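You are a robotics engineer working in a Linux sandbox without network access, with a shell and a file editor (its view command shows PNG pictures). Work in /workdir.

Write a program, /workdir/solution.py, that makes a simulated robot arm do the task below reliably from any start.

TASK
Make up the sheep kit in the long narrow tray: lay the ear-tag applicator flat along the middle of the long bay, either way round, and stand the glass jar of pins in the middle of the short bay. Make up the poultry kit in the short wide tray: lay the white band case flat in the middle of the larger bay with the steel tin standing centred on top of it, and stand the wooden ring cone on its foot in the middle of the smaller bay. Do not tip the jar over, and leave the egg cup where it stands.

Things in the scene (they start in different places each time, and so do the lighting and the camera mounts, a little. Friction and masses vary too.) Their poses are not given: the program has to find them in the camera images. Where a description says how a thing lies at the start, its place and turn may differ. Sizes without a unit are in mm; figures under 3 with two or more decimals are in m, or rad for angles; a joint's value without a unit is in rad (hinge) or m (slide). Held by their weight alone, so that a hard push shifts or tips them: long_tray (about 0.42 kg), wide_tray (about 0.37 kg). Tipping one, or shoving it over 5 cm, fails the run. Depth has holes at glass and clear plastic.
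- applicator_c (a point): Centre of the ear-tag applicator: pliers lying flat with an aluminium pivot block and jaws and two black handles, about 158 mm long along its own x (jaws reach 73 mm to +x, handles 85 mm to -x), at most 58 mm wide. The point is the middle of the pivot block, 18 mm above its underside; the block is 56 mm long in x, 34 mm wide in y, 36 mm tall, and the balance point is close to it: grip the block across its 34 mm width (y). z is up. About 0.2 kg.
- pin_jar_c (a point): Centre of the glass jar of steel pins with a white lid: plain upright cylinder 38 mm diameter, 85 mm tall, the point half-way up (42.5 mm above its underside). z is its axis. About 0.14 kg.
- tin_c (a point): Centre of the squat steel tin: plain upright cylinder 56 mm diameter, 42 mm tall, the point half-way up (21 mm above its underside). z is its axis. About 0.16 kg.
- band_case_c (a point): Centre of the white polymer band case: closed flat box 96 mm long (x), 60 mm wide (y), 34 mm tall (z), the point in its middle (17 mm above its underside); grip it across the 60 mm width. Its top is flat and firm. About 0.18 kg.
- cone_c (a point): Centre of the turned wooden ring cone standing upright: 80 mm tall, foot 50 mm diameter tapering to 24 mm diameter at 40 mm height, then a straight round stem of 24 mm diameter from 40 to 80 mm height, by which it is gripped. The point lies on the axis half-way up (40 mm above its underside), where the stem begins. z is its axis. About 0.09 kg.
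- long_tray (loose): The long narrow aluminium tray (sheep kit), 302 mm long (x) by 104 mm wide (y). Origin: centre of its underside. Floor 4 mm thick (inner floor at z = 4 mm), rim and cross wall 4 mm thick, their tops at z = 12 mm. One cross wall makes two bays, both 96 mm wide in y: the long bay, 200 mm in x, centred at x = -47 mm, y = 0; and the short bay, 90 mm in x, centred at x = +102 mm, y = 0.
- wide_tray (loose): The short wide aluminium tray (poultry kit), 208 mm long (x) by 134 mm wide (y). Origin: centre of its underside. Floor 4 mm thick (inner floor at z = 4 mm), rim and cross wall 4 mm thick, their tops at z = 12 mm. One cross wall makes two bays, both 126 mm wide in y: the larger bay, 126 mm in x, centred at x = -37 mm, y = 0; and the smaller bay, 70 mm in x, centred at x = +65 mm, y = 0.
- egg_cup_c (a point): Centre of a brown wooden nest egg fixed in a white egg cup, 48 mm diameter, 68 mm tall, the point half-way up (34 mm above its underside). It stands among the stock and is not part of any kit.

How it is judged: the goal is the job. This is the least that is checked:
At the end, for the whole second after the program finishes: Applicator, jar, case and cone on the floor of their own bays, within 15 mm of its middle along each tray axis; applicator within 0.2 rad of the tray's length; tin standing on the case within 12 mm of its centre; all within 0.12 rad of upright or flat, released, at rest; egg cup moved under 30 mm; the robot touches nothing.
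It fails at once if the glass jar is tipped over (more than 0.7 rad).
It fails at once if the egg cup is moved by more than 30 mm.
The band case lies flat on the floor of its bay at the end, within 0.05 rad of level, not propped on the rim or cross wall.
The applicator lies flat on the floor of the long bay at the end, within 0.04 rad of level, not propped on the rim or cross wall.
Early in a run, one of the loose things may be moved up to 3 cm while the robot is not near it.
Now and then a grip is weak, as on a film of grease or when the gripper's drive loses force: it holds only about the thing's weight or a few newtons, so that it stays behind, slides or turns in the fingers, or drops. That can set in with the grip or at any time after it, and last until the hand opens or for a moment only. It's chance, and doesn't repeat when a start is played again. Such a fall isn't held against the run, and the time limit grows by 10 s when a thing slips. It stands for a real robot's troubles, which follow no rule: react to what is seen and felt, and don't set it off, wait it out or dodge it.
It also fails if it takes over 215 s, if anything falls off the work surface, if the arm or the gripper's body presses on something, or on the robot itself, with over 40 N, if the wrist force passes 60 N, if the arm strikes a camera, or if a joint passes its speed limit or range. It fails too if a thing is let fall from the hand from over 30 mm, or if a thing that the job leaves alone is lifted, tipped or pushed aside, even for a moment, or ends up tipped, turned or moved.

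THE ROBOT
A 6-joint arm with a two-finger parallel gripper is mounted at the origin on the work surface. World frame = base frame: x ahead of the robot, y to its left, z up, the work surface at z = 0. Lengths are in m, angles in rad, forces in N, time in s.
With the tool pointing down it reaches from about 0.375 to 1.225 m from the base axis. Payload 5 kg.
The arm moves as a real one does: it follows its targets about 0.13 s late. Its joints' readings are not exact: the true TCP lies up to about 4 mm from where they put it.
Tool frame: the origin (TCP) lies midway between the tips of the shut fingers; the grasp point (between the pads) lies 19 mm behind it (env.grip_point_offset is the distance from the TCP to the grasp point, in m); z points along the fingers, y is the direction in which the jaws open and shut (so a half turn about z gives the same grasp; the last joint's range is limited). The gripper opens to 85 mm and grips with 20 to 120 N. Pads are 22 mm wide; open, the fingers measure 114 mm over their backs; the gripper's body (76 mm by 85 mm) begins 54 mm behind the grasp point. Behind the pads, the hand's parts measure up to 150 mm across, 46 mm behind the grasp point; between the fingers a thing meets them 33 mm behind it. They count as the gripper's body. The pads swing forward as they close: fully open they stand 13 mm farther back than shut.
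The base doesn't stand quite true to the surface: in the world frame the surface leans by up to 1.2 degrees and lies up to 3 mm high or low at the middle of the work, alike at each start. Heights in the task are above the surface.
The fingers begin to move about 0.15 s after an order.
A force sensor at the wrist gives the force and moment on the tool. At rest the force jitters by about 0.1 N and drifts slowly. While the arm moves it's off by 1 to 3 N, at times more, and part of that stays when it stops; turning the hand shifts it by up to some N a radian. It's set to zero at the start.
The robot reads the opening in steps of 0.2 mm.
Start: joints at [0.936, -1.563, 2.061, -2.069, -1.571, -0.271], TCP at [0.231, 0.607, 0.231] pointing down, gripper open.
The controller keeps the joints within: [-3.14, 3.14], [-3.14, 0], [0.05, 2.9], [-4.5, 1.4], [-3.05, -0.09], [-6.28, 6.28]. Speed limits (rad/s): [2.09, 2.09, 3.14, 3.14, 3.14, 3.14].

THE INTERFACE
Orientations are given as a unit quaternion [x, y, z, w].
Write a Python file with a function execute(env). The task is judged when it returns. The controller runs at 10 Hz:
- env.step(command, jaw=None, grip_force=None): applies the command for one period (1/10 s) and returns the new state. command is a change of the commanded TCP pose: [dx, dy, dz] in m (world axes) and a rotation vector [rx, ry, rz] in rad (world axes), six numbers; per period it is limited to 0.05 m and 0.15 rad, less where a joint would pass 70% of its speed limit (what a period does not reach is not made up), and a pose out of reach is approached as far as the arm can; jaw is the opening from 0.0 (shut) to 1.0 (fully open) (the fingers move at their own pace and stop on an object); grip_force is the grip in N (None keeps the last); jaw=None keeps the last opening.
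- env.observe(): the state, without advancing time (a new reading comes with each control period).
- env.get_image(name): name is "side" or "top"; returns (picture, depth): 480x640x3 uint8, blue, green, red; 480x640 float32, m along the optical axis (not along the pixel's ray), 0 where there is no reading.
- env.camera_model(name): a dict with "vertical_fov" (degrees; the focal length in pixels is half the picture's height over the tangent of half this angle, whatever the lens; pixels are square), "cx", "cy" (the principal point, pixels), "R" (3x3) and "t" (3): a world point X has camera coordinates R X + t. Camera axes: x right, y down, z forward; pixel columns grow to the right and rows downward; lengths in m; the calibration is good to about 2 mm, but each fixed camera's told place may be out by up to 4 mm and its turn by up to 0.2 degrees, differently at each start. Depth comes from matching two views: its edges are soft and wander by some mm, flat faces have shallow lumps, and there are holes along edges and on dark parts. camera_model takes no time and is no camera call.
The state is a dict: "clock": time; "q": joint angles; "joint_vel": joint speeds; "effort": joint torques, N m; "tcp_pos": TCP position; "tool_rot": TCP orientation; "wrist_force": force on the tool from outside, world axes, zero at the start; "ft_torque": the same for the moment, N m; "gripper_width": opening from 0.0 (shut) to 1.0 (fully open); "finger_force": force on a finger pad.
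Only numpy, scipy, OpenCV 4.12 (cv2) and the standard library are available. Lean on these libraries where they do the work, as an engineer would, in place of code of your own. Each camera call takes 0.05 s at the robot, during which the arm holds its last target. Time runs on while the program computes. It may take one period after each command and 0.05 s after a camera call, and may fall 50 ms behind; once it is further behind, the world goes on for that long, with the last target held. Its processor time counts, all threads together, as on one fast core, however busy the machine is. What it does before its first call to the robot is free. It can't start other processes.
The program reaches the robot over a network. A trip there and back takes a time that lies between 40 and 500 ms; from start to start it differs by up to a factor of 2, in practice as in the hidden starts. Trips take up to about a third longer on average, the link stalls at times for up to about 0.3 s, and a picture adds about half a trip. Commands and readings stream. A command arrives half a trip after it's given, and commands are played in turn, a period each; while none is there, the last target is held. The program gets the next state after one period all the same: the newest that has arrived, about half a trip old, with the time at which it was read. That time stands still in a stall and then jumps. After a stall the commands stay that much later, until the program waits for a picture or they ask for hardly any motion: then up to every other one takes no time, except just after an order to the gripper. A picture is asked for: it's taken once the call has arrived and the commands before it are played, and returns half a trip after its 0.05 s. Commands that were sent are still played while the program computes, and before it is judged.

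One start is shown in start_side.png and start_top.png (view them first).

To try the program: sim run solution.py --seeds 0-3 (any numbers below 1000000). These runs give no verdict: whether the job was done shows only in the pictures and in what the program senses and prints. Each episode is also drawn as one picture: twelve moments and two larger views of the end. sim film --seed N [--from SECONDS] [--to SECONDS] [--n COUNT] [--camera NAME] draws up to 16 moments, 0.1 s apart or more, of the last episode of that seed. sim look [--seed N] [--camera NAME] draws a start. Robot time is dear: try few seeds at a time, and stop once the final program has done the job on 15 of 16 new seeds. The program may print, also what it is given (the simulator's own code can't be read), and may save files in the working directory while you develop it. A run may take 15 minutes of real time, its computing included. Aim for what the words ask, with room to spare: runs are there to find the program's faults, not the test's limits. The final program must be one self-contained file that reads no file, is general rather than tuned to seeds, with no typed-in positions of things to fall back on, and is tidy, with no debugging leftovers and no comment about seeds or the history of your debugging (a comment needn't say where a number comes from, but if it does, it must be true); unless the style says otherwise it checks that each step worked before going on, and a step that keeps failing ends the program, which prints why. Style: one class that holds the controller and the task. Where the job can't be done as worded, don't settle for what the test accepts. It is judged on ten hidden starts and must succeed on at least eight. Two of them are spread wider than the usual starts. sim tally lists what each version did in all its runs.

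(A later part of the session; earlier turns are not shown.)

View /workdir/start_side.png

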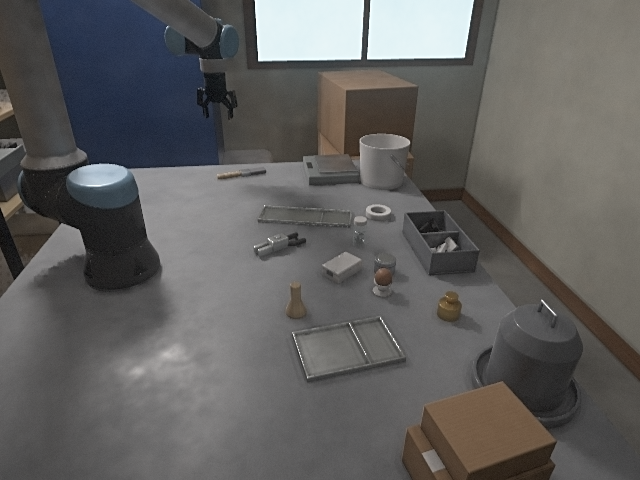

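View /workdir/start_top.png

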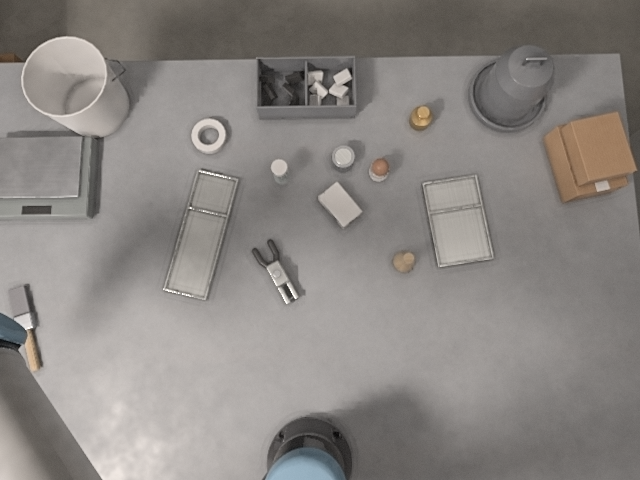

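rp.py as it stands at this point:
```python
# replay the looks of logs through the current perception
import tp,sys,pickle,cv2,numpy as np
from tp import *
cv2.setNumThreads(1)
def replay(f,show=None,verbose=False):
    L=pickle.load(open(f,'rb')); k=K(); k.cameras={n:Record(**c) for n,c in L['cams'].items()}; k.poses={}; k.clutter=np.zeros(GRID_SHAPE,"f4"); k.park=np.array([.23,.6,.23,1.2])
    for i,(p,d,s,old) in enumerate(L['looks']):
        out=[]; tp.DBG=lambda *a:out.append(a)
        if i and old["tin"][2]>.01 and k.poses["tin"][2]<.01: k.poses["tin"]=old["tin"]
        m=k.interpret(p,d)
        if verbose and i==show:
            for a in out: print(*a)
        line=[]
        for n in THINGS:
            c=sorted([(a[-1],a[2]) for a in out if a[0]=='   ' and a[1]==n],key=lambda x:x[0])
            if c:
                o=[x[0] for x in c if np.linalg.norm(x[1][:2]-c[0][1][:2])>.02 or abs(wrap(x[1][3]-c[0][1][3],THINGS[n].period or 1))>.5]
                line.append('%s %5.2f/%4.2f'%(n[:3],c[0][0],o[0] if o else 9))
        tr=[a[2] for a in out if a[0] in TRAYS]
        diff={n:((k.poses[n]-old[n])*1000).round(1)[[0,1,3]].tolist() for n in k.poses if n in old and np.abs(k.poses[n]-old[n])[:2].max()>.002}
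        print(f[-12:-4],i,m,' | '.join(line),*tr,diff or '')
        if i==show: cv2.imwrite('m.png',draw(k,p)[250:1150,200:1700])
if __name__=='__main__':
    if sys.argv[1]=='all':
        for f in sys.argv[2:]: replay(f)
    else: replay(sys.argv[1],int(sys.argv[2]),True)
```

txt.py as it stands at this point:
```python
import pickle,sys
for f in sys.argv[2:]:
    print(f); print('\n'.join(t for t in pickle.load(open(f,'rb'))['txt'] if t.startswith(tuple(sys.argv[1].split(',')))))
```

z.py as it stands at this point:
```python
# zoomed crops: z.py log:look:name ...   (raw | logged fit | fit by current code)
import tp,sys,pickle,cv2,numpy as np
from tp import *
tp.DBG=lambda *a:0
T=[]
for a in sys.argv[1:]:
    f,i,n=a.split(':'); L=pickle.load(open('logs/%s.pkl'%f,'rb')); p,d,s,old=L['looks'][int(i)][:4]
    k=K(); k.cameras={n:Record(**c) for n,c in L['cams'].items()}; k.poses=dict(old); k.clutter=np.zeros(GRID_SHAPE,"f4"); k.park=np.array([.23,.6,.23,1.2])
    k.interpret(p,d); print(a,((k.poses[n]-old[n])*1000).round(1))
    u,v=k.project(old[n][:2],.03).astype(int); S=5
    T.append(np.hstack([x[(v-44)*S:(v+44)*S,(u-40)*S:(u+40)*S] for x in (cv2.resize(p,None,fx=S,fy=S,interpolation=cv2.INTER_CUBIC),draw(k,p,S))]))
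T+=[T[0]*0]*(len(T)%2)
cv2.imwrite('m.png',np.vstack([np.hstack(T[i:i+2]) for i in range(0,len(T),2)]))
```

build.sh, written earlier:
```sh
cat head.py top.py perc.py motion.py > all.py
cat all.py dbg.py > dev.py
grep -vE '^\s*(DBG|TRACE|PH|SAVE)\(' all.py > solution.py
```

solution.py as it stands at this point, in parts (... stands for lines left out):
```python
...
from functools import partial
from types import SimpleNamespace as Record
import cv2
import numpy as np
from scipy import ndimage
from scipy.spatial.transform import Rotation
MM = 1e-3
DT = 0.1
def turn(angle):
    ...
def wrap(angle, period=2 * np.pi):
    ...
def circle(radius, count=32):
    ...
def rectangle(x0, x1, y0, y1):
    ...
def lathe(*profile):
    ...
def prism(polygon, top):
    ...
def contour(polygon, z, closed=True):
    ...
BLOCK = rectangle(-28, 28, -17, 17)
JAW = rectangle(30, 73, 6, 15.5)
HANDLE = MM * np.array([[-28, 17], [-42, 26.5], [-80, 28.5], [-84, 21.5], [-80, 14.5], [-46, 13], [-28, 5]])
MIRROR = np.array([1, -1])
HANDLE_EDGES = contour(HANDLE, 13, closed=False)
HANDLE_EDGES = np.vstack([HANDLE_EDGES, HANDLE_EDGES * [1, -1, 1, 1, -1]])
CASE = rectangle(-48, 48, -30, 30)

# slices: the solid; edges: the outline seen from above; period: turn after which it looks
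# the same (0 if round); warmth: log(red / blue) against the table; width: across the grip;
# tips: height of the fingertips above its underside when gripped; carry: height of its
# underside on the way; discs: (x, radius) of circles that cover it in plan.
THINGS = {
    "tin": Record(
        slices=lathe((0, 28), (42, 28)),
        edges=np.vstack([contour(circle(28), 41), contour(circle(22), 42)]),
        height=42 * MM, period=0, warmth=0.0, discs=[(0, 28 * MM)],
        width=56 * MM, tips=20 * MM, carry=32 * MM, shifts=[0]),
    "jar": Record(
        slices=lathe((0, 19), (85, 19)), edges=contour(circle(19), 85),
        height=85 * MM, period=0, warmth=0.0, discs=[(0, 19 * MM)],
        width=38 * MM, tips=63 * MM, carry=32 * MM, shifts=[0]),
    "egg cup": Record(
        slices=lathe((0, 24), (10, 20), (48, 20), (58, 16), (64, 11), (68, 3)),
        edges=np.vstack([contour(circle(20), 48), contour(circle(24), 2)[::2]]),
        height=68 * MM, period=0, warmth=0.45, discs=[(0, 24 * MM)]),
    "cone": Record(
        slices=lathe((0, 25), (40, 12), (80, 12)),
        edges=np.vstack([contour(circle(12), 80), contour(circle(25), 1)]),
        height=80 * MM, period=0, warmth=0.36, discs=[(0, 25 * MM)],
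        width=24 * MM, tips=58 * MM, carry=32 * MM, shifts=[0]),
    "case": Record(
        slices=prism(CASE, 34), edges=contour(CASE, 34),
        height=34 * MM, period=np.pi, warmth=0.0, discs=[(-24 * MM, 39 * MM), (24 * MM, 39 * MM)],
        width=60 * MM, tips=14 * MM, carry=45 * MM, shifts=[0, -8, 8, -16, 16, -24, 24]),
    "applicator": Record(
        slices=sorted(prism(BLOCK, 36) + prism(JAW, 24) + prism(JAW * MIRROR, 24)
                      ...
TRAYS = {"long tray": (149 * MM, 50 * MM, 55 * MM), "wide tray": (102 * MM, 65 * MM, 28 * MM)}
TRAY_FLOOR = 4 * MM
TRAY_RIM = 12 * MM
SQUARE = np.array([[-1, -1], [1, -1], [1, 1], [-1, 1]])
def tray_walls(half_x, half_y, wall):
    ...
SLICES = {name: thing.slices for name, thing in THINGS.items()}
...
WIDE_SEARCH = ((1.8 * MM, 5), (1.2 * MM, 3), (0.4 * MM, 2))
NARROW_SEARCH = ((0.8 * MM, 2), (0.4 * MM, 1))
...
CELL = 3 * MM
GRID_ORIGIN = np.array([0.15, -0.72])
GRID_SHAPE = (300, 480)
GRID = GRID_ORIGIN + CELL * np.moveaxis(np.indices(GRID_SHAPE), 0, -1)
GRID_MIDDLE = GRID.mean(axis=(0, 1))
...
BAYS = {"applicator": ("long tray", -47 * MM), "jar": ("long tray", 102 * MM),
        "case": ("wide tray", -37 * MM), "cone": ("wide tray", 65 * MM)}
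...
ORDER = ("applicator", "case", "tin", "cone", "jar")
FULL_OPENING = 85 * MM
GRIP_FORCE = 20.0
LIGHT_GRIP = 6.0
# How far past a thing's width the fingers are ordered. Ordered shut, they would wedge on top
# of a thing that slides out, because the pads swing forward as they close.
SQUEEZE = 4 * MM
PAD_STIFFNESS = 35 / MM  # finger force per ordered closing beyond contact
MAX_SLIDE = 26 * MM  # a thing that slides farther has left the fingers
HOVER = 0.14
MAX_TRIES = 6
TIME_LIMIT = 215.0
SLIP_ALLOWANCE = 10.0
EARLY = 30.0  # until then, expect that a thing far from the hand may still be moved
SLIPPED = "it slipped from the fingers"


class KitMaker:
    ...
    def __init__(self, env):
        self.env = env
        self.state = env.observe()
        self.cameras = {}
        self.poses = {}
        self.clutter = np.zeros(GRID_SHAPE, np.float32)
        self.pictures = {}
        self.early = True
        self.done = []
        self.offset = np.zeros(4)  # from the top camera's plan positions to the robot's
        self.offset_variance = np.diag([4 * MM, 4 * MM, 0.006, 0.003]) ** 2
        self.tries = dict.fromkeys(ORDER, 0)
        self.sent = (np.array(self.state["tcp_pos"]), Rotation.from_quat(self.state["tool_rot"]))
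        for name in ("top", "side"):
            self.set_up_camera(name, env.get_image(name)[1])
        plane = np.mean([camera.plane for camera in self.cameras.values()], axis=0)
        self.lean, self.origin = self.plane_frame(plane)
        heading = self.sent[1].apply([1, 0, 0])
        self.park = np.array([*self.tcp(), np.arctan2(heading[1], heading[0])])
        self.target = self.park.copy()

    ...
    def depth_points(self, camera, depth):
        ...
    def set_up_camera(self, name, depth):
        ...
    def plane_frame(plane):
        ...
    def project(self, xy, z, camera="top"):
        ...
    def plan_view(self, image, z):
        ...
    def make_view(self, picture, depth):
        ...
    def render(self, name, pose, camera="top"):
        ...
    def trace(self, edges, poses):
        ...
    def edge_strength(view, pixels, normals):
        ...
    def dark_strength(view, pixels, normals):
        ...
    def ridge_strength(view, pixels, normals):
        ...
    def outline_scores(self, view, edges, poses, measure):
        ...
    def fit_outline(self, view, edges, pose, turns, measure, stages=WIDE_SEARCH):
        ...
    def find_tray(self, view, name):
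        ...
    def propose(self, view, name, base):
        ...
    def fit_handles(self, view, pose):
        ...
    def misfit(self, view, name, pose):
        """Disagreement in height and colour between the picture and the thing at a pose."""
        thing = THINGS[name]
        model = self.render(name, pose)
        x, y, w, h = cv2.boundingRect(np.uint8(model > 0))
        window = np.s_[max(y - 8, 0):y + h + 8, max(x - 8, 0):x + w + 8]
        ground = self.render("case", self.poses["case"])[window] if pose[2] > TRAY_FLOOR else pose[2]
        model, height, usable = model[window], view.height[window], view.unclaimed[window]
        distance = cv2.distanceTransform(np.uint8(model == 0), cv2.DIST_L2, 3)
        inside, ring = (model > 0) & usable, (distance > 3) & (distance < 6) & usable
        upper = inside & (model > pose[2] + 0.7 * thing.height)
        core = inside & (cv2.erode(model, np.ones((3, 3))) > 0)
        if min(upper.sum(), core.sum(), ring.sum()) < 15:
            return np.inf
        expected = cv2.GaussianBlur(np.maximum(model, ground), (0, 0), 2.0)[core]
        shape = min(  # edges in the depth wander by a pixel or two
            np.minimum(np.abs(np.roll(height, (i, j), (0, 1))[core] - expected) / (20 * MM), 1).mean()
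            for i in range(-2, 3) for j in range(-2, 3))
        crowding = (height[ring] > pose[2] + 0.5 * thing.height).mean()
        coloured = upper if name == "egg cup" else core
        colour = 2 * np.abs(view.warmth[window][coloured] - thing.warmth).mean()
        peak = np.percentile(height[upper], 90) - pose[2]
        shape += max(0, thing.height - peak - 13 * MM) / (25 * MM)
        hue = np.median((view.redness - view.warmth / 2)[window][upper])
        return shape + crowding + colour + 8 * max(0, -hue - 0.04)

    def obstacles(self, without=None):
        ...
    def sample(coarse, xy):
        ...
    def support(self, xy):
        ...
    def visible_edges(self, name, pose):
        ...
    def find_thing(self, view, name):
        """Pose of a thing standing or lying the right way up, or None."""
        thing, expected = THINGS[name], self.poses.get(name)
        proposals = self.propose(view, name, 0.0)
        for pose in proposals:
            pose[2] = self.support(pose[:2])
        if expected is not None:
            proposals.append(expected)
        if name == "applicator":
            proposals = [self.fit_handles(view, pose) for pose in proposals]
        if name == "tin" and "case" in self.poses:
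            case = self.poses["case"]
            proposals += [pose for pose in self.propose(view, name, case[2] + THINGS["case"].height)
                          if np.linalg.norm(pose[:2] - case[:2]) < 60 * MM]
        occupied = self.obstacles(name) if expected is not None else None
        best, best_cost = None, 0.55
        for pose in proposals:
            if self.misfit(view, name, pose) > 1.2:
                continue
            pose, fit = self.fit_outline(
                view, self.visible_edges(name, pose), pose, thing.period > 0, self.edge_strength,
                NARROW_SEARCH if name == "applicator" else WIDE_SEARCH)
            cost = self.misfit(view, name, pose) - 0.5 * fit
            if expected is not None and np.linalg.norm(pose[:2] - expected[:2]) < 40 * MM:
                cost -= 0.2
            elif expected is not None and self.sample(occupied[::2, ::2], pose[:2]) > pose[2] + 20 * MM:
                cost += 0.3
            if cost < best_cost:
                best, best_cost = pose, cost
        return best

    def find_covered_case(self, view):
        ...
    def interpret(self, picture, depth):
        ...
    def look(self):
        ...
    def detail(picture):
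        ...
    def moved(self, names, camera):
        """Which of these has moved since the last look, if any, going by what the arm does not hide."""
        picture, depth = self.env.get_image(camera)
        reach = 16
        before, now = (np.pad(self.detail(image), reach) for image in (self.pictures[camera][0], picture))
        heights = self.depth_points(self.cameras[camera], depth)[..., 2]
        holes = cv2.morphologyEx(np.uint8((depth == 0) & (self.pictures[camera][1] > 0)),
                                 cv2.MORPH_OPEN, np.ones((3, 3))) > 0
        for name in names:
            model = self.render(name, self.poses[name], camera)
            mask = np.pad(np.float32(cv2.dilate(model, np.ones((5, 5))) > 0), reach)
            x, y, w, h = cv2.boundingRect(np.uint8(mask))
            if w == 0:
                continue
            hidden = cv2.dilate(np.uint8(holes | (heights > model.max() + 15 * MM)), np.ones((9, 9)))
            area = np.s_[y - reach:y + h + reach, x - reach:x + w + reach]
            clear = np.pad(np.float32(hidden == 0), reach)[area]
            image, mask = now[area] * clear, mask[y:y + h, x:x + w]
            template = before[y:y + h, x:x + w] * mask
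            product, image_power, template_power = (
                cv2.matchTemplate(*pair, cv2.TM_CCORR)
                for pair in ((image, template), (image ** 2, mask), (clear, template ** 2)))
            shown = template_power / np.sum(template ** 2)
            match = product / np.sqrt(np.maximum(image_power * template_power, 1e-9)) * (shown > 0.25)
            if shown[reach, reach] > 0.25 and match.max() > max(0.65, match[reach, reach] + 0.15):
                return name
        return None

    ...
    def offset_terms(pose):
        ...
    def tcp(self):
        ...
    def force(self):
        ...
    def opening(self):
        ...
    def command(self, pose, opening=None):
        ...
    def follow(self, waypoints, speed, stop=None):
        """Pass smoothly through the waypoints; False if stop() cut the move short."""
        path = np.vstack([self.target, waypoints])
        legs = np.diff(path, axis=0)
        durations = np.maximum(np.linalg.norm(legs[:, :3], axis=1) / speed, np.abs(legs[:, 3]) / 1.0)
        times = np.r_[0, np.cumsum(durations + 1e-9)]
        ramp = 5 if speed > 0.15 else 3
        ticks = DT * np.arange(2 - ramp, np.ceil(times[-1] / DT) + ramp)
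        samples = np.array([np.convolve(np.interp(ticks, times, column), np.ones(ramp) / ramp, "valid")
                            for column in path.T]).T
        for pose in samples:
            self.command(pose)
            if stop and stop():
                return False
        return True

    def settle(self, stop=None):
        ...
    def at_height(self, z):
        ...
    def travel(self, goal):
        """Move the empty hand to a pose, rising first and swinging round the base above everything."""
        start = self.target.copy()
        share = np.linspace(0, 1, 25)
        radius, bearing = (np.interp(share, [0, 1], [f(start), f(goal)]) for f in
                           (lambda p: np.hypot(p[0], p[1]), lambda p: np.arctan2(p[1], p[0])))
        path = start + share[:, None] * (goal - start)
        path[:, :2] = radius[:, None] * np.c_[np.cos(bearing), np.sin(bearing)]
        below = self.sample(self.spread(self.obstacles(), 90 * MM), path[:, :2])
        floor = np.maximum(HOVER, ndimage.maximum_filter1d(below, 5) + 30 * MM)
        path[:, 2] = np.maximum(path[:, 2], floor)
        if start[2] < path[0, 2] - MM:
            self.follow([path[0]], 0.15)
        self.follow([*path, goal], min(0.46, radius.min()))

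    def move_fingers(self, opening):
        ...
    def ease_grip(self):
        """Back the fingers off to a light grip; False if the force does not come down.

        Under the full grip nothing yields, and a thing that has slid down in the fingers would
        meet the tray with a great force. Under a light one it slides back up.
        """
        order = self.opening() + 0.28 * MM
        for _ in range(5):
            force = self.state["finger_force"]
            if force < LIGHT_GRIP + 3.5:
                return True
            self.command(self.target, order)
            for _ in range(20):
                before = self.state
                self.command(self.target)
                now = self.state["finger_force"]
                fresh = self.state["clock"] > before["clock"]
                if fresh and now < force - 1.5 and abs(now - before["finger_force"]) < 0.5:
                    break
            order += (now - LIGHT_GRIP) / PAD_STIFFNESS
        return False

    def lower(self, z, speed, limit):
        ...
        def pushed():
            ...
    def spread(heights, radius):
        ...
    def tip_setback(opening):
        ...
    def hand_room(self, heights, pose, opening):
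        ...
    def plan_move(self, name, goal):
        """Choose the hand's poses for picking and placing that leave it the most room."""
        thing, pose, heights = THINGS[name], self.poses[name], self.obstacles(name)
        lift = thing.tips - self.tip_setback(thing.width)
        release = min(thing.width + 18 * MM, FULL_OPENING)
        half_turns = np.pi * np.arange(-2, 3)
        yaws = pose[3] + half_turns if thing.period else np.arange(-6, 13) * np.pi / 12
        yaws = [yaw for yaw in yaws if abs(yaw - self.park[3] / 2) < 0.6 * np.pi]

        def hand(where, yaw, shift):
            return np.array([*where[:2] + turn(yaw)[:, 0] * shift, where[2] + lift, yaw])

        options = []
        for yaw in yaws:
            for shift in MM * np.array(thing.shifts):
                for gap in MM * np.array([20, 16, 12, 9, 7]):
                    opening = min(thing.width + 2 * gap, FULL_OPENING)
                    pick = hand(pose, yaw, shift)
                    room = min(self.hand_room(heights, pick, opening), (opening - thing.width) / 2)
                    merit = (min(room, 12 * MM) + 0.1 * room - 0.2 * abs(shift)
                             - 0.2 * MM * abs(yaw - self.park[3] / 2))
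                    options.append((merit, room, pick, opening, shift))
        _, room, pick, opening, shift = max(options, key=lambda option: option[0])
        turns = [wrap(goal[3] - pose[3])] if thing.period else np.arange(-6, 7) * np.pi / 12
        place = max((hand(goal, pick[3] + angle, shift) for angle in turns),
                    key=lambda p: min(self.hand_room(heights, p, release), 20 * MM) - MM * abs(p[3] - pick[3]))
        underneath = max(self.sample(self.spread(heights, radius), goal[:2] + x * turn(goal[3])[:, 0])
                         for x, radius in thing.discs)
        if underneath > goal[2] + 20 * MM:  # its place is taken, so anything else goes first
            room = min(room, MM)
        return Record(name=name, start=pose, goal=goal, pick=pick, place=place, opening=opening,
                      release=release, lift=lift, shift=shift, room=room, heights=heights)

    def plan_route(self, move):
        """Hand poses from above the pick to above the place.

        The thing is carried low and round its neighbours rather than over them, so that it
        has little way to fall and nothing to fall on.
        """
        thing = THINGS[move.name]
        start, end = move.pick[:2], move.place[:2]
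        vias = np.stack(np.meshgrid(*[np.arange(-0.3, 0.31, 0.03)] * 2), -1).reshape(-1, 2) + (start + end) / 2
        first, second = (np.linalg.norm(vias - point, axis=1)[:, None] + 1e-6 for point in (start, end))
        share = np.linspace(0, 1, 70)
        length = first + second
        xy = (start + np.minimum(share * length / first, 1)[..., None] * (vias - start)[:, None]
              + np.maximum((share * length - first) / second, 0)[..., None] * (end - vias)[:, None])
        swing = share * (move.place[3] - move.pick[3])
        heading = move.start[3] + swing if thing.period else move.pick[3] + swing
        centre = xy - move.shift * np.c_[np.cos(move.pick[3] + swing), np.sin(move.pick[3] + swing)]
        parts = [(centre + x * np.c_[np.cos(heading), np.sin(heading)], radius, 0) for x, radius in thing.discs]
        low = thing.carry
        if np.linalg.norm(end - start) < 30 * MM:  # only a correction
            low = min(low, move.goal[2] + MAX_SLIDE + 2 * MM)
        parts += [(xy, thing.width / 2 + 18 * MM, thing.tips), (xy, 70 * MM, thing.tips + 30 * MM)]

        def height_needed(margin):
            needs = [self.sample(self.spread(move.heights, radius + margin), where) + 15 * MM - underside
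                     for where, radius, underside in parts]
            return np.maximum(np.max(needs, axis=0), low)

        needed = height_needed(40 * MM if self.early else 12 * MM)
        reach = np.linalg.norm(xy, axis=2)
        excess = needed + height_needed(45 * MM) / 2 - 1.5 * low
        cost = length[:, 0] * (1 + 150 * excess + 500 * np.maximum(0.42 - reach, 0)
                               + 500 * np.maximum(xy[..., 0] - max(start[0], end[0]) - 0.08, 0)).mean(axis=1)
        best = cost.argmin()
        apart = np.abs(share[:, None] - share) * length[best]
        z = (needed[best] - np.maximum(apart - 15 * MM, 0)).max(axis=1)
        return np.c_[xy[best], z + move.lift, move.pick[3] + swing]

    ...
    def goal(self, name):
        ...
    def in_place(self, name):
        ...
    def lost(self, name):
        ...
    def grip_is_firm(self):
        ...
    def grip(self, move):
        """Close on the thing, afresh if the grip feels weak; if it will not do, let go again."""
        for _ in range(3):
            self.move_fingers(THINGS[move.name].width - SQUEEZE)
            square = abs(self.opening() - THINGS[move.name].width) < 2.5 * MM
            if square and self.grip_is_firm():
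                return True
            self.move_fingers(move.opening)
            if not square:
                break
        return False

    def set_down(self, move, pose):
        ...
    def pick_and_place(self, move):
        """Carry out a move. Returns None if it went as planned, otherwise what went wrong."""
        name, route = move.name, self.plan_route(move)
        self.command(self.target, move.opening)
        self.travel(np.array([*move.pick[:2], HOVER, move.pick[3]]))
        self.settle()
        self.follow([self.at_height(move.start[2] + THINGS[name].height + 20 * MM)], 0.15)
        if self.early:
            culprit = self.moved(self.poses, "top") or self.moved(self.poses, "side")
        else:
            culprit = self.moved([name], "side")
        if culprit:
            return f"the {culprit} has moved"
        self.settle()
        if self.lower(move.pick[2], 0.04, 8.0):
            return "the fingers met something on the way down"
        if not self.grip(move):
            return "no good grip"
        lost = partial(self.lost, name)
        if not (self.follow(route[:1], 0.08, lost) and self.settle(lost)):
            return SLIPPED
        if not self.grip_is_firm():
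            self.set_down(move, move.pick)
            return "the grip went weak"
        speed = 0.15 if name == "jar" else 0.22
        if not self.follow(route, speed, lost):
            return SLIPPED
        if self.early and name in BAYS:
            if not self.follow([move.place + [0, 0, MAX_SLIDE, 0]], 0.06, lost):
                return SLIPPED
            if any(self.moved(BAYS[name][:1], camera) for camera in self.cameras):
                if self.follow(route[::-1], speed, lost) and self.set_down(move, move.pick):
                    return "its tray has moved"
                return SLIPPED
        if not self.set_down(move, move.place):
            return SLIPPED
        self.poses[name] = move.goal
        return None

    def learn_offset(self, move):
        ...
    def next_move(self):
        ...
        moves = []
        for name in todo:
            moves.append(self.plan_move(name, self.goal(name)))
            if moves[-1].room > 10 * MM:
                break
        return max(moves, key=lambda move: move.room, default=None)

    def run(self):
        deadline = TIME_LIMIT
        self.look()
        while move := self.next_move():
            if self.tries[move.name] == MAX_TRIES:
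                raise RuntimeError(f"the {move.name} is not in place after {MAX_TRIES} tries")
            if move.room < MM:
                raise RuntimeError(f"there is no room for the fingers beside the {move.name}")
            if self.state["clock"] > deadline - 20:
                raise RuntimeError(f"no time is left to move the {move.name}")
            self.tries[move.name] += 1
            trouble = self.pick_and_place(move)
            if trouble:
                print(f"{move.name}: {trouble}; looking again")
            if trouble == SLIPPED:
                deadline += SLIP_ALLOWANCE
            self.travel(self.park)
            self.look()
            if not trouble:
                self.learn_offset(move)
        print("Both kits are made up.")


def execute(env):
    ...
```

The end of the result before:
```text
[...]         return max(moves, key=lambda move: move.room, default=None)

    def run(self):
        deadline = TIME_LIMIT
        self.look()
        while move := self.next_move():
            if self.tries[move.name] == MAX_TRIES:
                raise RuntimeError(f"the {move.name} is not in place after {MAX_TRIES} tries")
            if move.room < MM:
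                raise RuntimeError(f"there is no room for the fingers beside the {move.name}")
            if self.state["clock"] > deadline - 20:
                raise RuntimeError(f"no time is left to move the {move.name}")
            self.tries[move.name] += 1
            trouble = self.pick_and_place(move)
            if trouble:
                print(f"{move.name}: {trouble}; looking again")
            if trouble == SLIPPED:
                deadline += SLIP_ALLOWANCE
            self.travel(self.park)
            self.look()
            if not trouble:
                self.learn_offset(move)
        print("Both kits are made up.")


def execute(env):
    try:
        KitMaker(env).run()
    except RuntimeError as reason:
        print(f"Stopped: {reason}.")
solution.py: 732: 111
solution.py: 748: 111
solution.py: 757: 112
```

```bash
cd /workdir; python3 - <<'E'
def R(a,b):
    global s
    assert a in s,a
    s=s.replace(a,b)
s=open('motion.py').read()
i=s.index("        order = self.opening() + 0.28"); j=s.index("    def lower")
s=s[:i]+'''        order = (self.opening() if self.grip_is_firm() else self.firm_opening) + 0.28 * MM
        for _ in range(5):
            start = force = self.state["finger_force"]
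            self.command(self.target, order)
            for _ in range(20 if start > LIGHT_GRIP + 3.5 else 0):
                before = self.state
                self.command(self.target)
                force = self.state["finger_force"]
                steady = self.state["clock"] > before["clock"] and abs(force - before["finger_force"]) < 0.5
                if steady and force < start - 1.5:
                    break
            DBG('  ease', round(order / MM, 2), round(force, 1))
            if force <= LIGHT_GRIP + 3.5:
                return True
            order += (force - LIGHT_GRIP) / PAD_STIFFNESS
        return False

'''+s[j:]
R('''            if square and self.grip_is_firm():
''','''            if square and self.grip_is_firm():
                self.firm_opening = self.opening()
''')
R('''            if shown[reach, reach] > 0.25 and match.max() > max(0.65, match[reach, reach] + 0.15):
                return name
''','''            seen, in_place = shown[reach, reach], match[reach, reach]
            elsewhere = seen > 0.25 and match.max() > max(0.65, in_place + 0.15)
            gone = seen > 0.5 and in_place < 0.3
            if elsewhere or (gone and self.early):
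                return name
''')
R("apart - 15 * MM","apart - 25 * MM")
R('''        place = max((hand(goal, pick[3] + angle, shift) for angle in turns),
                    key=lambda p: min(self.hand_room(heights, p, release), 20 * MM) - MM * abs(p[3] - pick[3]))
''','''        angle = max(turns, key=lambda angle: -MM * abs(angle) + min(
            20 * MM, self.hand_room(heights, hand(goal, pick[3] + angle, shift), release)))
        place = hand(goal, pick[3] + angle, shift)
''')
R('''        vias = np.stack(np.meshgrid(*[np.arange(-0.3, 0.31, 0.03)] * 2), -1).reshape(-1, 2) + (start + end) / 2
''','''        detours = np.arange(-0.3, 0.31, 0.03)  # each candidate route is two straight legs
        vias = (start + end) / 2 + np.stack(np.meshgrid(detours, detours), -1).reshape(-1, 2)
''')
R('''        heading = move.start[3] + swing if thing.period else move.pick[3] + swing
        centre = xy - move.shift * np.c_[np.cos(move.pick[3] + swing), np.sin(move.pick[3] + swing)]
        parts = [(centre + x * np.c_[np.cos(heading), np.sin(heading)], radius, 0) for x, radius in thing.discs]
        low = thing.carry
''','''        pads, heading = (np.c_[np.cos(yaw + swing), np.sin(yaw + swing)]
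                         for yaw in (move.pick[3], move.start[3]))
        # Discs (centre, radius, height of underside) for the thing, the fingers and the knuckles.
        parts = [(xy - move.shift * pads + x * heading, radius, 0) for x, radius in thing.discs]
        parts += [(xy, thing.width / 2 + 18 * MM, thing.tips), (xy, 70 * MM, thing.tips + 30 * MM)]
        low = thing.carry
''')
R('''            low = min(low, move.goal[2] + MAX_SLIDE + 2 * MM)
        parts += [(xy, thing.width / 2 + 18 * MM, thing.tips), (xy, 70 * MM, thing.tips + 30 * MM)]
''','''            low = min(low, move.goal[2] + MAX_SLIDE + 2 * MM)
''')
R('''        reach = np.linalg.norm(xy, axis=2)
        excess = needed + height_needed(45 * MM) / 2 - 1.5 * low
        cost = length[:, 0] * (1 + 150 * excess + 500 * np.maximum(0.42 - reach, 0)
                               + 500 * np.maximum(xy[..., 0] - max(start[0], end[0]) - 0.08, 0)).mean(axis=1)
        best = cost.argmin()
''','''        excess = needed + height_needed(45 * MM) / 2 - 1.5 * low
        too_near = np.maximum(0.42 - np.linalg.norm(xy, axis=2), 0)
        too_far = np.maximum(xy[..., 0] - max(start[0], end[0]) - 0.08, 0)
        best = np.argmin(length[:, 0] * (1 + 150 * excess + 500 * (too_near + too_far)).mean(axis=1))
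''')
R('''        durations = np.maximum(np.linalg.norm(legs[:, :3], axis=1) / speed, np.abs(legs[:, 3]) / 1.0)''','''        durations = np.maximum(np.linalg.norm(legs[:, :3], axis=1) / speed, np.abs(legs[:, 3]) / TURN_RATE)''')
R('''        radius, bearing = (np.interp(share, [0, 1], [f(start), f(goal)]) for f in
                           (lambda p: np.hypot(p[0], p[1]), lambda p: np.arctan2(p[1], p[0])))
''','''        x, y = np.array([start[:2], goal[:2]]).T
        radius, bearing = (np.interp(share, [0, 1], ends) for ends in (np.hypot(x, y), np.arctan2(y, x)))
''')
R('''    def run(self):
''','''    def run(self):
        """Move one thing after another until the pictures show both kits complete."""
''')
R('''        self.settle()
        if self.lower(move.pick''','''        self.settle()
        if self.lower(move.pick''')
R('''        if self.early:
            culprit''','''        if self.early:  # checked here, with the hand so near that the thing will stay put
            culprit''')
open('motion.py','w').write(s)
s=open('perc.py').read()
R("        hue = np.median((view.redness - view.warmth / 2)[window][upper])","        hue = np.median((view.redness - view.warmth / 2)[window][upper])  # below zero for brass")
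R('''        """Pose of a thing standing or lying the right way up, or None."""''','''        """Pose of a thing that is the right way up, or None. Where it is expected counts in favour."""''')
open('perc.py','w').write(s)
s=open('head.py').read()
R("# underside on the way; discs: (x, radius) of circles that cover it in plan.","# underside on the way; discs: (x, radius) of circles that cover it in plan; shifts: how far\n# off centre it may be gripped, in mm.")
R("HOVER = 0.14\n","HOVER = 0.14\nTURN_RATE = 1.0\n")
open('head.py','w').write(s)
s=open('top.py').read()
R("        self.done = []\n","        self.done = []\n        self.firm_opening = None\n")
open('top.py','w').write(s)
E
sh build.sh; python3 -m pyflakes solution.py 2>/dev/null; python3 -c "import solution"; rm logs/*; sim run dev.py --seeds 100-103 | tee r.txt | grep -vE "^    (move|  down)" | cut -c1-150
```

```text
seed 100: ran (135.4 s, 5.89 s of it while the program computed)
  peaks (forces smoothed over 0.04 s; joint_speed as a share of its limit): {'wrist_N': 6.55, 'joint_speed': 0.56}
  printed:
    t=3.3 look 
    applicator: the wide tray has moved; looking again
    t=12.2 look  MOVED wide tray [-18.8   8.1   0.   -0.8]
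    t=36.5 look 
      miss [-7.9885 -5.056 ] yaw -0.014976888525386478 offset [ 2.3937  4.5414 -2.9439  0.116 ]
    t=56.3 look  MOVED applicator [ 7.9  4.1  0.  14. ]
      miss [-0.0937 -0.9376] yaw 7.011358117381405e-05 offset [ 2.2195  4.8552 -3.24   -0.0284]
    t=76.9 look 
      miss [ 1.8 -2.8] yaw 0.012500000000000178 offset [ 1.0369  5.9498 -0.8464  1.1878]
    t=95.5 look 
      miss [ 1.8349 -0.674 ] yaw 0.0 offset [ 0.0024  6.3533 -1.0321  1.8502]
    t=113.7 look 
      miss [ 0.4356 -1.8698] yaw 0.0 offset [-0.1842  6.6567 -0.2809  1.9698]
    t=133.9 look 
      miss [-3.2 -0.4] yaw 0.0 offset [-0.005   6.548  -0.5735  2.9724]
    Both kits are made up.
    /workdir/logs/22599680.pkl
seed 101: ran (109.15 s, 3.57 s of it while the program computed)
  peaks (forces smoothed over 0.04 s; joint_speed as a share of its limit): {'wrist_N': 17.1, 'joint_speed': 0.45}
  printed:
    t=2.1 look 
    applicator: the jar has moved; looking again
    t=11.6 look  MOVED jar [-23.6 -16.2   0.    0. ]
    t=33.2 look 
      miss [2.2011 2.111 ] yaw 0.010401305636513314 offset [-0.4589 -0.7162 -1.3936  1.8933]
    t=52.4 look 
      miss [-0.8041 -4.1593] yaw -3.121127450980392 offset [-1.0731  0.9623 -5.3533  1.4639]
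    t=71.0 look 
      miss [0.4 0.6] yaw 0.0 offset [-0.9436  0.9073 -4.9729  1.4148]
    t=90.3 look 
      miss [-1.8 -1.8] yaw 0.0 offset [-1.1226  0.9069 -6.1117  2.1654]
    t=107.7 look 
      miss [ 0.8 -1.4] yaw 0.0 offset [-1.7855  1.1354 -5.3517  2.5082]
    Both kits are made up.
    /workdir/logs/22595637.pkl
seed 102: ran (7.9 s, 2.33 s of it while the program computed)
  peaks (forces smoothed over 0.04 s; joint_speed as a share of its limit): {'wrist_N': 0.03, 'joint_speed': 0.0}
  printed:
    t=2.4 look ['wide tray']
    t=3.8 look ['wide tray']
    t=5.1 look ['wide tray']
    t=6.5 look ['wide tray']
    Stopped: cannot see the wide tray the right way up.
    /workdir/logs/22583592.pkl
seed 103: ran (80.78 s, 3.8 s of it while the program computed)
  peaks (forces smoothed over 0.04 s; joint_speed as a share of its limit): {'wrist_N': 20.73, 'joint_speed': 0.44}
  printed:
    t=3.1 look 
    applicator: the tin has moved; looking again
    t=11.6 look  MOVED tin [15.4 20.8  0.   0. ]
    t=35.4 look 
      miss [-1.5877  5.6539] yaw 0.0013943124532458384 offset [ 0.2715 -3.3179  2.4602  1.8311]
    t=54.9 look 
      miss [-0.027   4.7163] yaw 0.0 offset [ 1.331  -5.0095 -1.7429  2.2659]
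    SETTLE FAIL [ 0.0008 -0.0009  0.0014]
    t=79.3 look 
      miss [ 1.4 -2.8] yaw 0.0 offset [-0.6054 -4.967  -3.4263  1.731 ]
    Stopped: there is no room for the fingers beside the case.
    /workdir/logs/22592299.pkl
seed 100 drawn, picture: /workdir/pics/film_35_100.png
seed 101 drawn, picture: /workdir/pics/film_35_101.png
seed 103 drawn, picture: /workdir/pics/film_35_103.png
4 run
Traceback (most recent call last):
  File "<stdin>", line 83, in <module>
  File "<stdin>", line 3, in R
AssertionError:         self.settle()
        if self.lower(move.pick
```

```bash
cd /workdir; export OPENBLAS_NUM_THREADS=1; python3 rp.py logs/22592299.pkl 4 | grep -E "covered|^2|tray"; python3 txt.py "move,  down" logs/22592299.pkl; python3 z.py 22592299:3:case 22592299:4:case; cp m.png m2.png;  python3 rp.py logs/22583592.pkl 0 | head -4; python3 -c "
import pickle,cv2,numpy as np
L=pickle.load(open('logs/22583592.pkl','rb')); cv2.imwrite('m.png',cv2.resize(L['looks'][0][0],None,fx=2.5,fy=2.5,interpolation=cv2.INTER_CUBIC))"
```

View /workdir/m.png

View /workdir/m2.png

```text
22592299 0 [] tin -0.09/0.33 | jar -0.03/9.00 | egg  0.04/0.66 | con  0.18/9.00 | cas -0.20/0.58 | app -0.16/0.75 0.483 0.682 
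22592299 1 [] tin -0.28/0.91 | jar -0.27/9.00 | egg -0.14/0.84 | con -0.10/9.00 | cas -0.38/0.98 | app -0.32/0.80 0.486 0.682 
22592299 2 [] tin -0.21/0.56 | jar -0.16/9.00 | egg -0.16/0.84 | con  0.01/9.00 | cas -0.41/0.47 | app -0.05/0.77 0.519 0.681 
22592299 3 [] tin -0.25/0.77 | jar -0.23/9.00 | egg -0.19/0.93 | con  0.30/9.00 | cas -0.41/0.70 | app -0.29/0.74 0.519 0.685 
long tray [ 0.4817 -0.4129  0.      0.0553] 0.513 [ 0.9166  0.4878 -0.4124  0.      0.0564] [0.78] [0.51 0.51 0.51]
wide tray [0.3802 0.337  0.     0.0643] 0.683 [0.9886 0.3865 0.3315 0.     0.0651] [0.82] [0.68 0.68 0.68]
22592299 4 [] tin -0.24/0.83 | jar  0.04/9.00 | egg -0.12/0.60 | con  0.08/9.00 | cas -0.45/0.83 | app -0.18/1.07 0.513 0.683 
logs/22592299.pkl
move applicator pick [ 0.5451  0.0651  0.0122 -0.1322] place [ 0.438  -0.4153  0.0162  0.0558] open 0.07400000000000001 room 0.02 z [0.0771 0.07  ] 0.083
move applicator pick [ 0.5447  0.0654  0.0122 -0.1288] place [ 0.4379 -0.4151  0.0162  0.0548] open 0.07400000000000001 room 0.02 z [0.0771 0.07  ] 0.083
  down 0.0 width 33.8 [-0.5 -0.9  0.1] 0.2
move cone pick [ 0.4318 -0.2304  0.0577  0.5236] place [0.4448 0.3413 0.0617 0.5236] open 0.064 room 0.02 z [0.032 0.032] 0.032
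  down -0.0 width 23.4 [-0.1  0.  -1.4] 9.3
move jar pick [0.5392 0.259  0.0618 0.5236] place [ 0.5837 -0.407   0.0658  0.5236] open 0.078 room 0.02 z [0.032 0.032] 0.032
  down 0.0 width 37.5 [-2.8  2.3 19.6] 9.8
22592299:3:case [0. 0. 0. 0.]
22592299:4:case [0. 0. 0. 0.]
long tray [0.5497 0.4385 0.     0.0215] 0.677 [0.9665 0.5417 0.4436 0.     0.04  ] [0.8] [0.68 0.68 0.68]
wide tray [ 0.4219 -0.356   0.     -0.2216] 0.265 [ 1.001   0.4205 -0.355   0.     -0.2216] [0.87] [0.26 0.26 0.27]
22583592 0 ['wide tray']  0.677 0.265 
Traceback (most recent call last):
  File "/workdir/rp.py", line 26, in <module>
    else: replay(sys.argv[1],int(sys.argv[2]),True)
          ~~~~~~^^^^^^^^^^^^^^^^^^^^^^^^^^^^^^^^^^^
  File "/workdir/rp.py", line 9, in replay
    if i and old["tin"][2]>.01 and k.poses["tin"][2]<.01: k.poses["tin"]=old["tin"]
             ~~~^^^^^^^
KeyError: 'tin'
```

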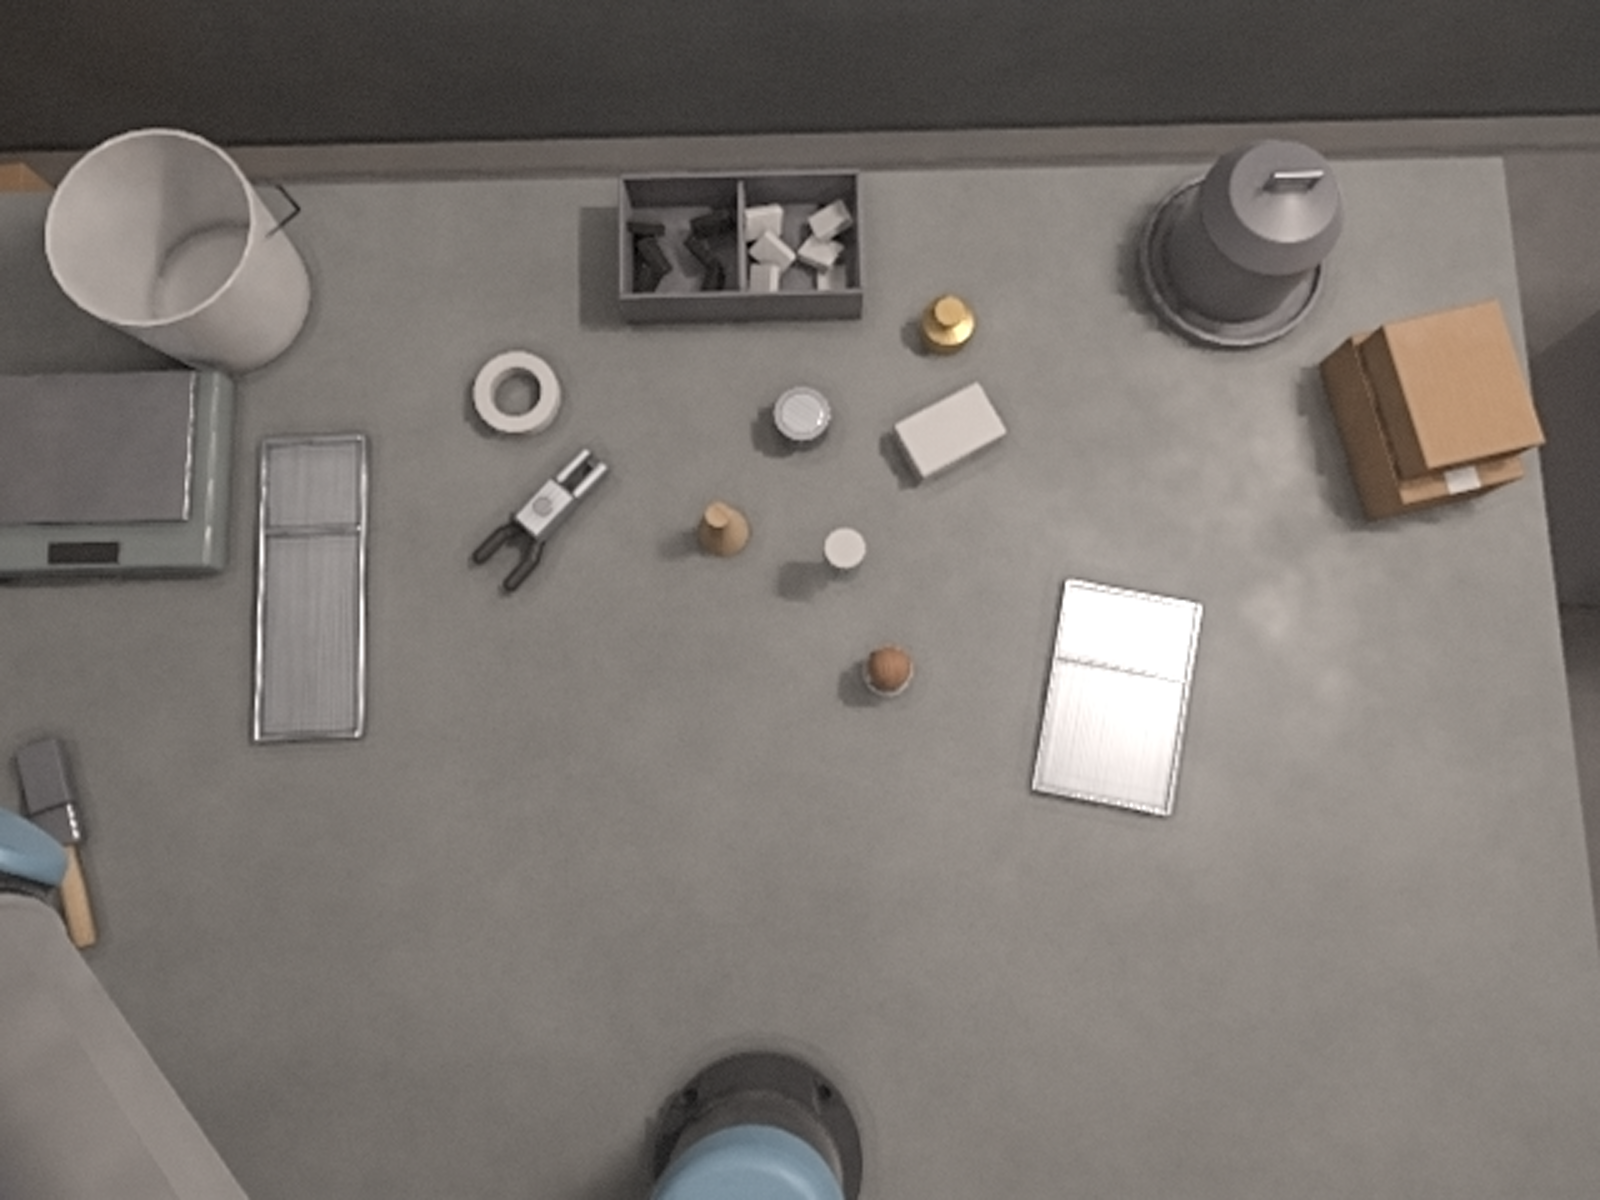

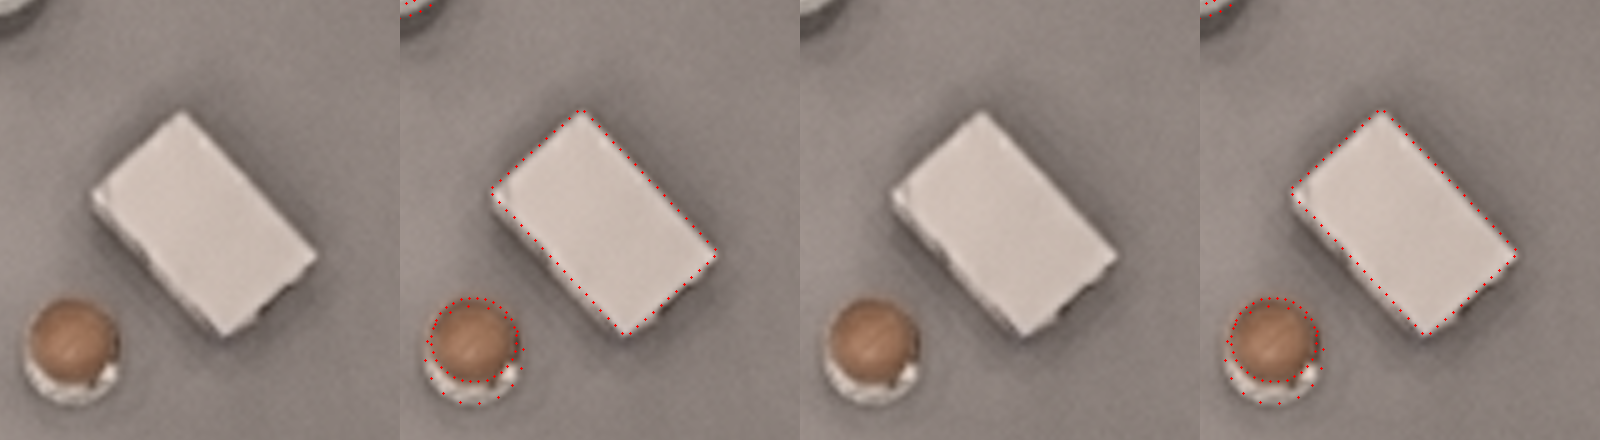

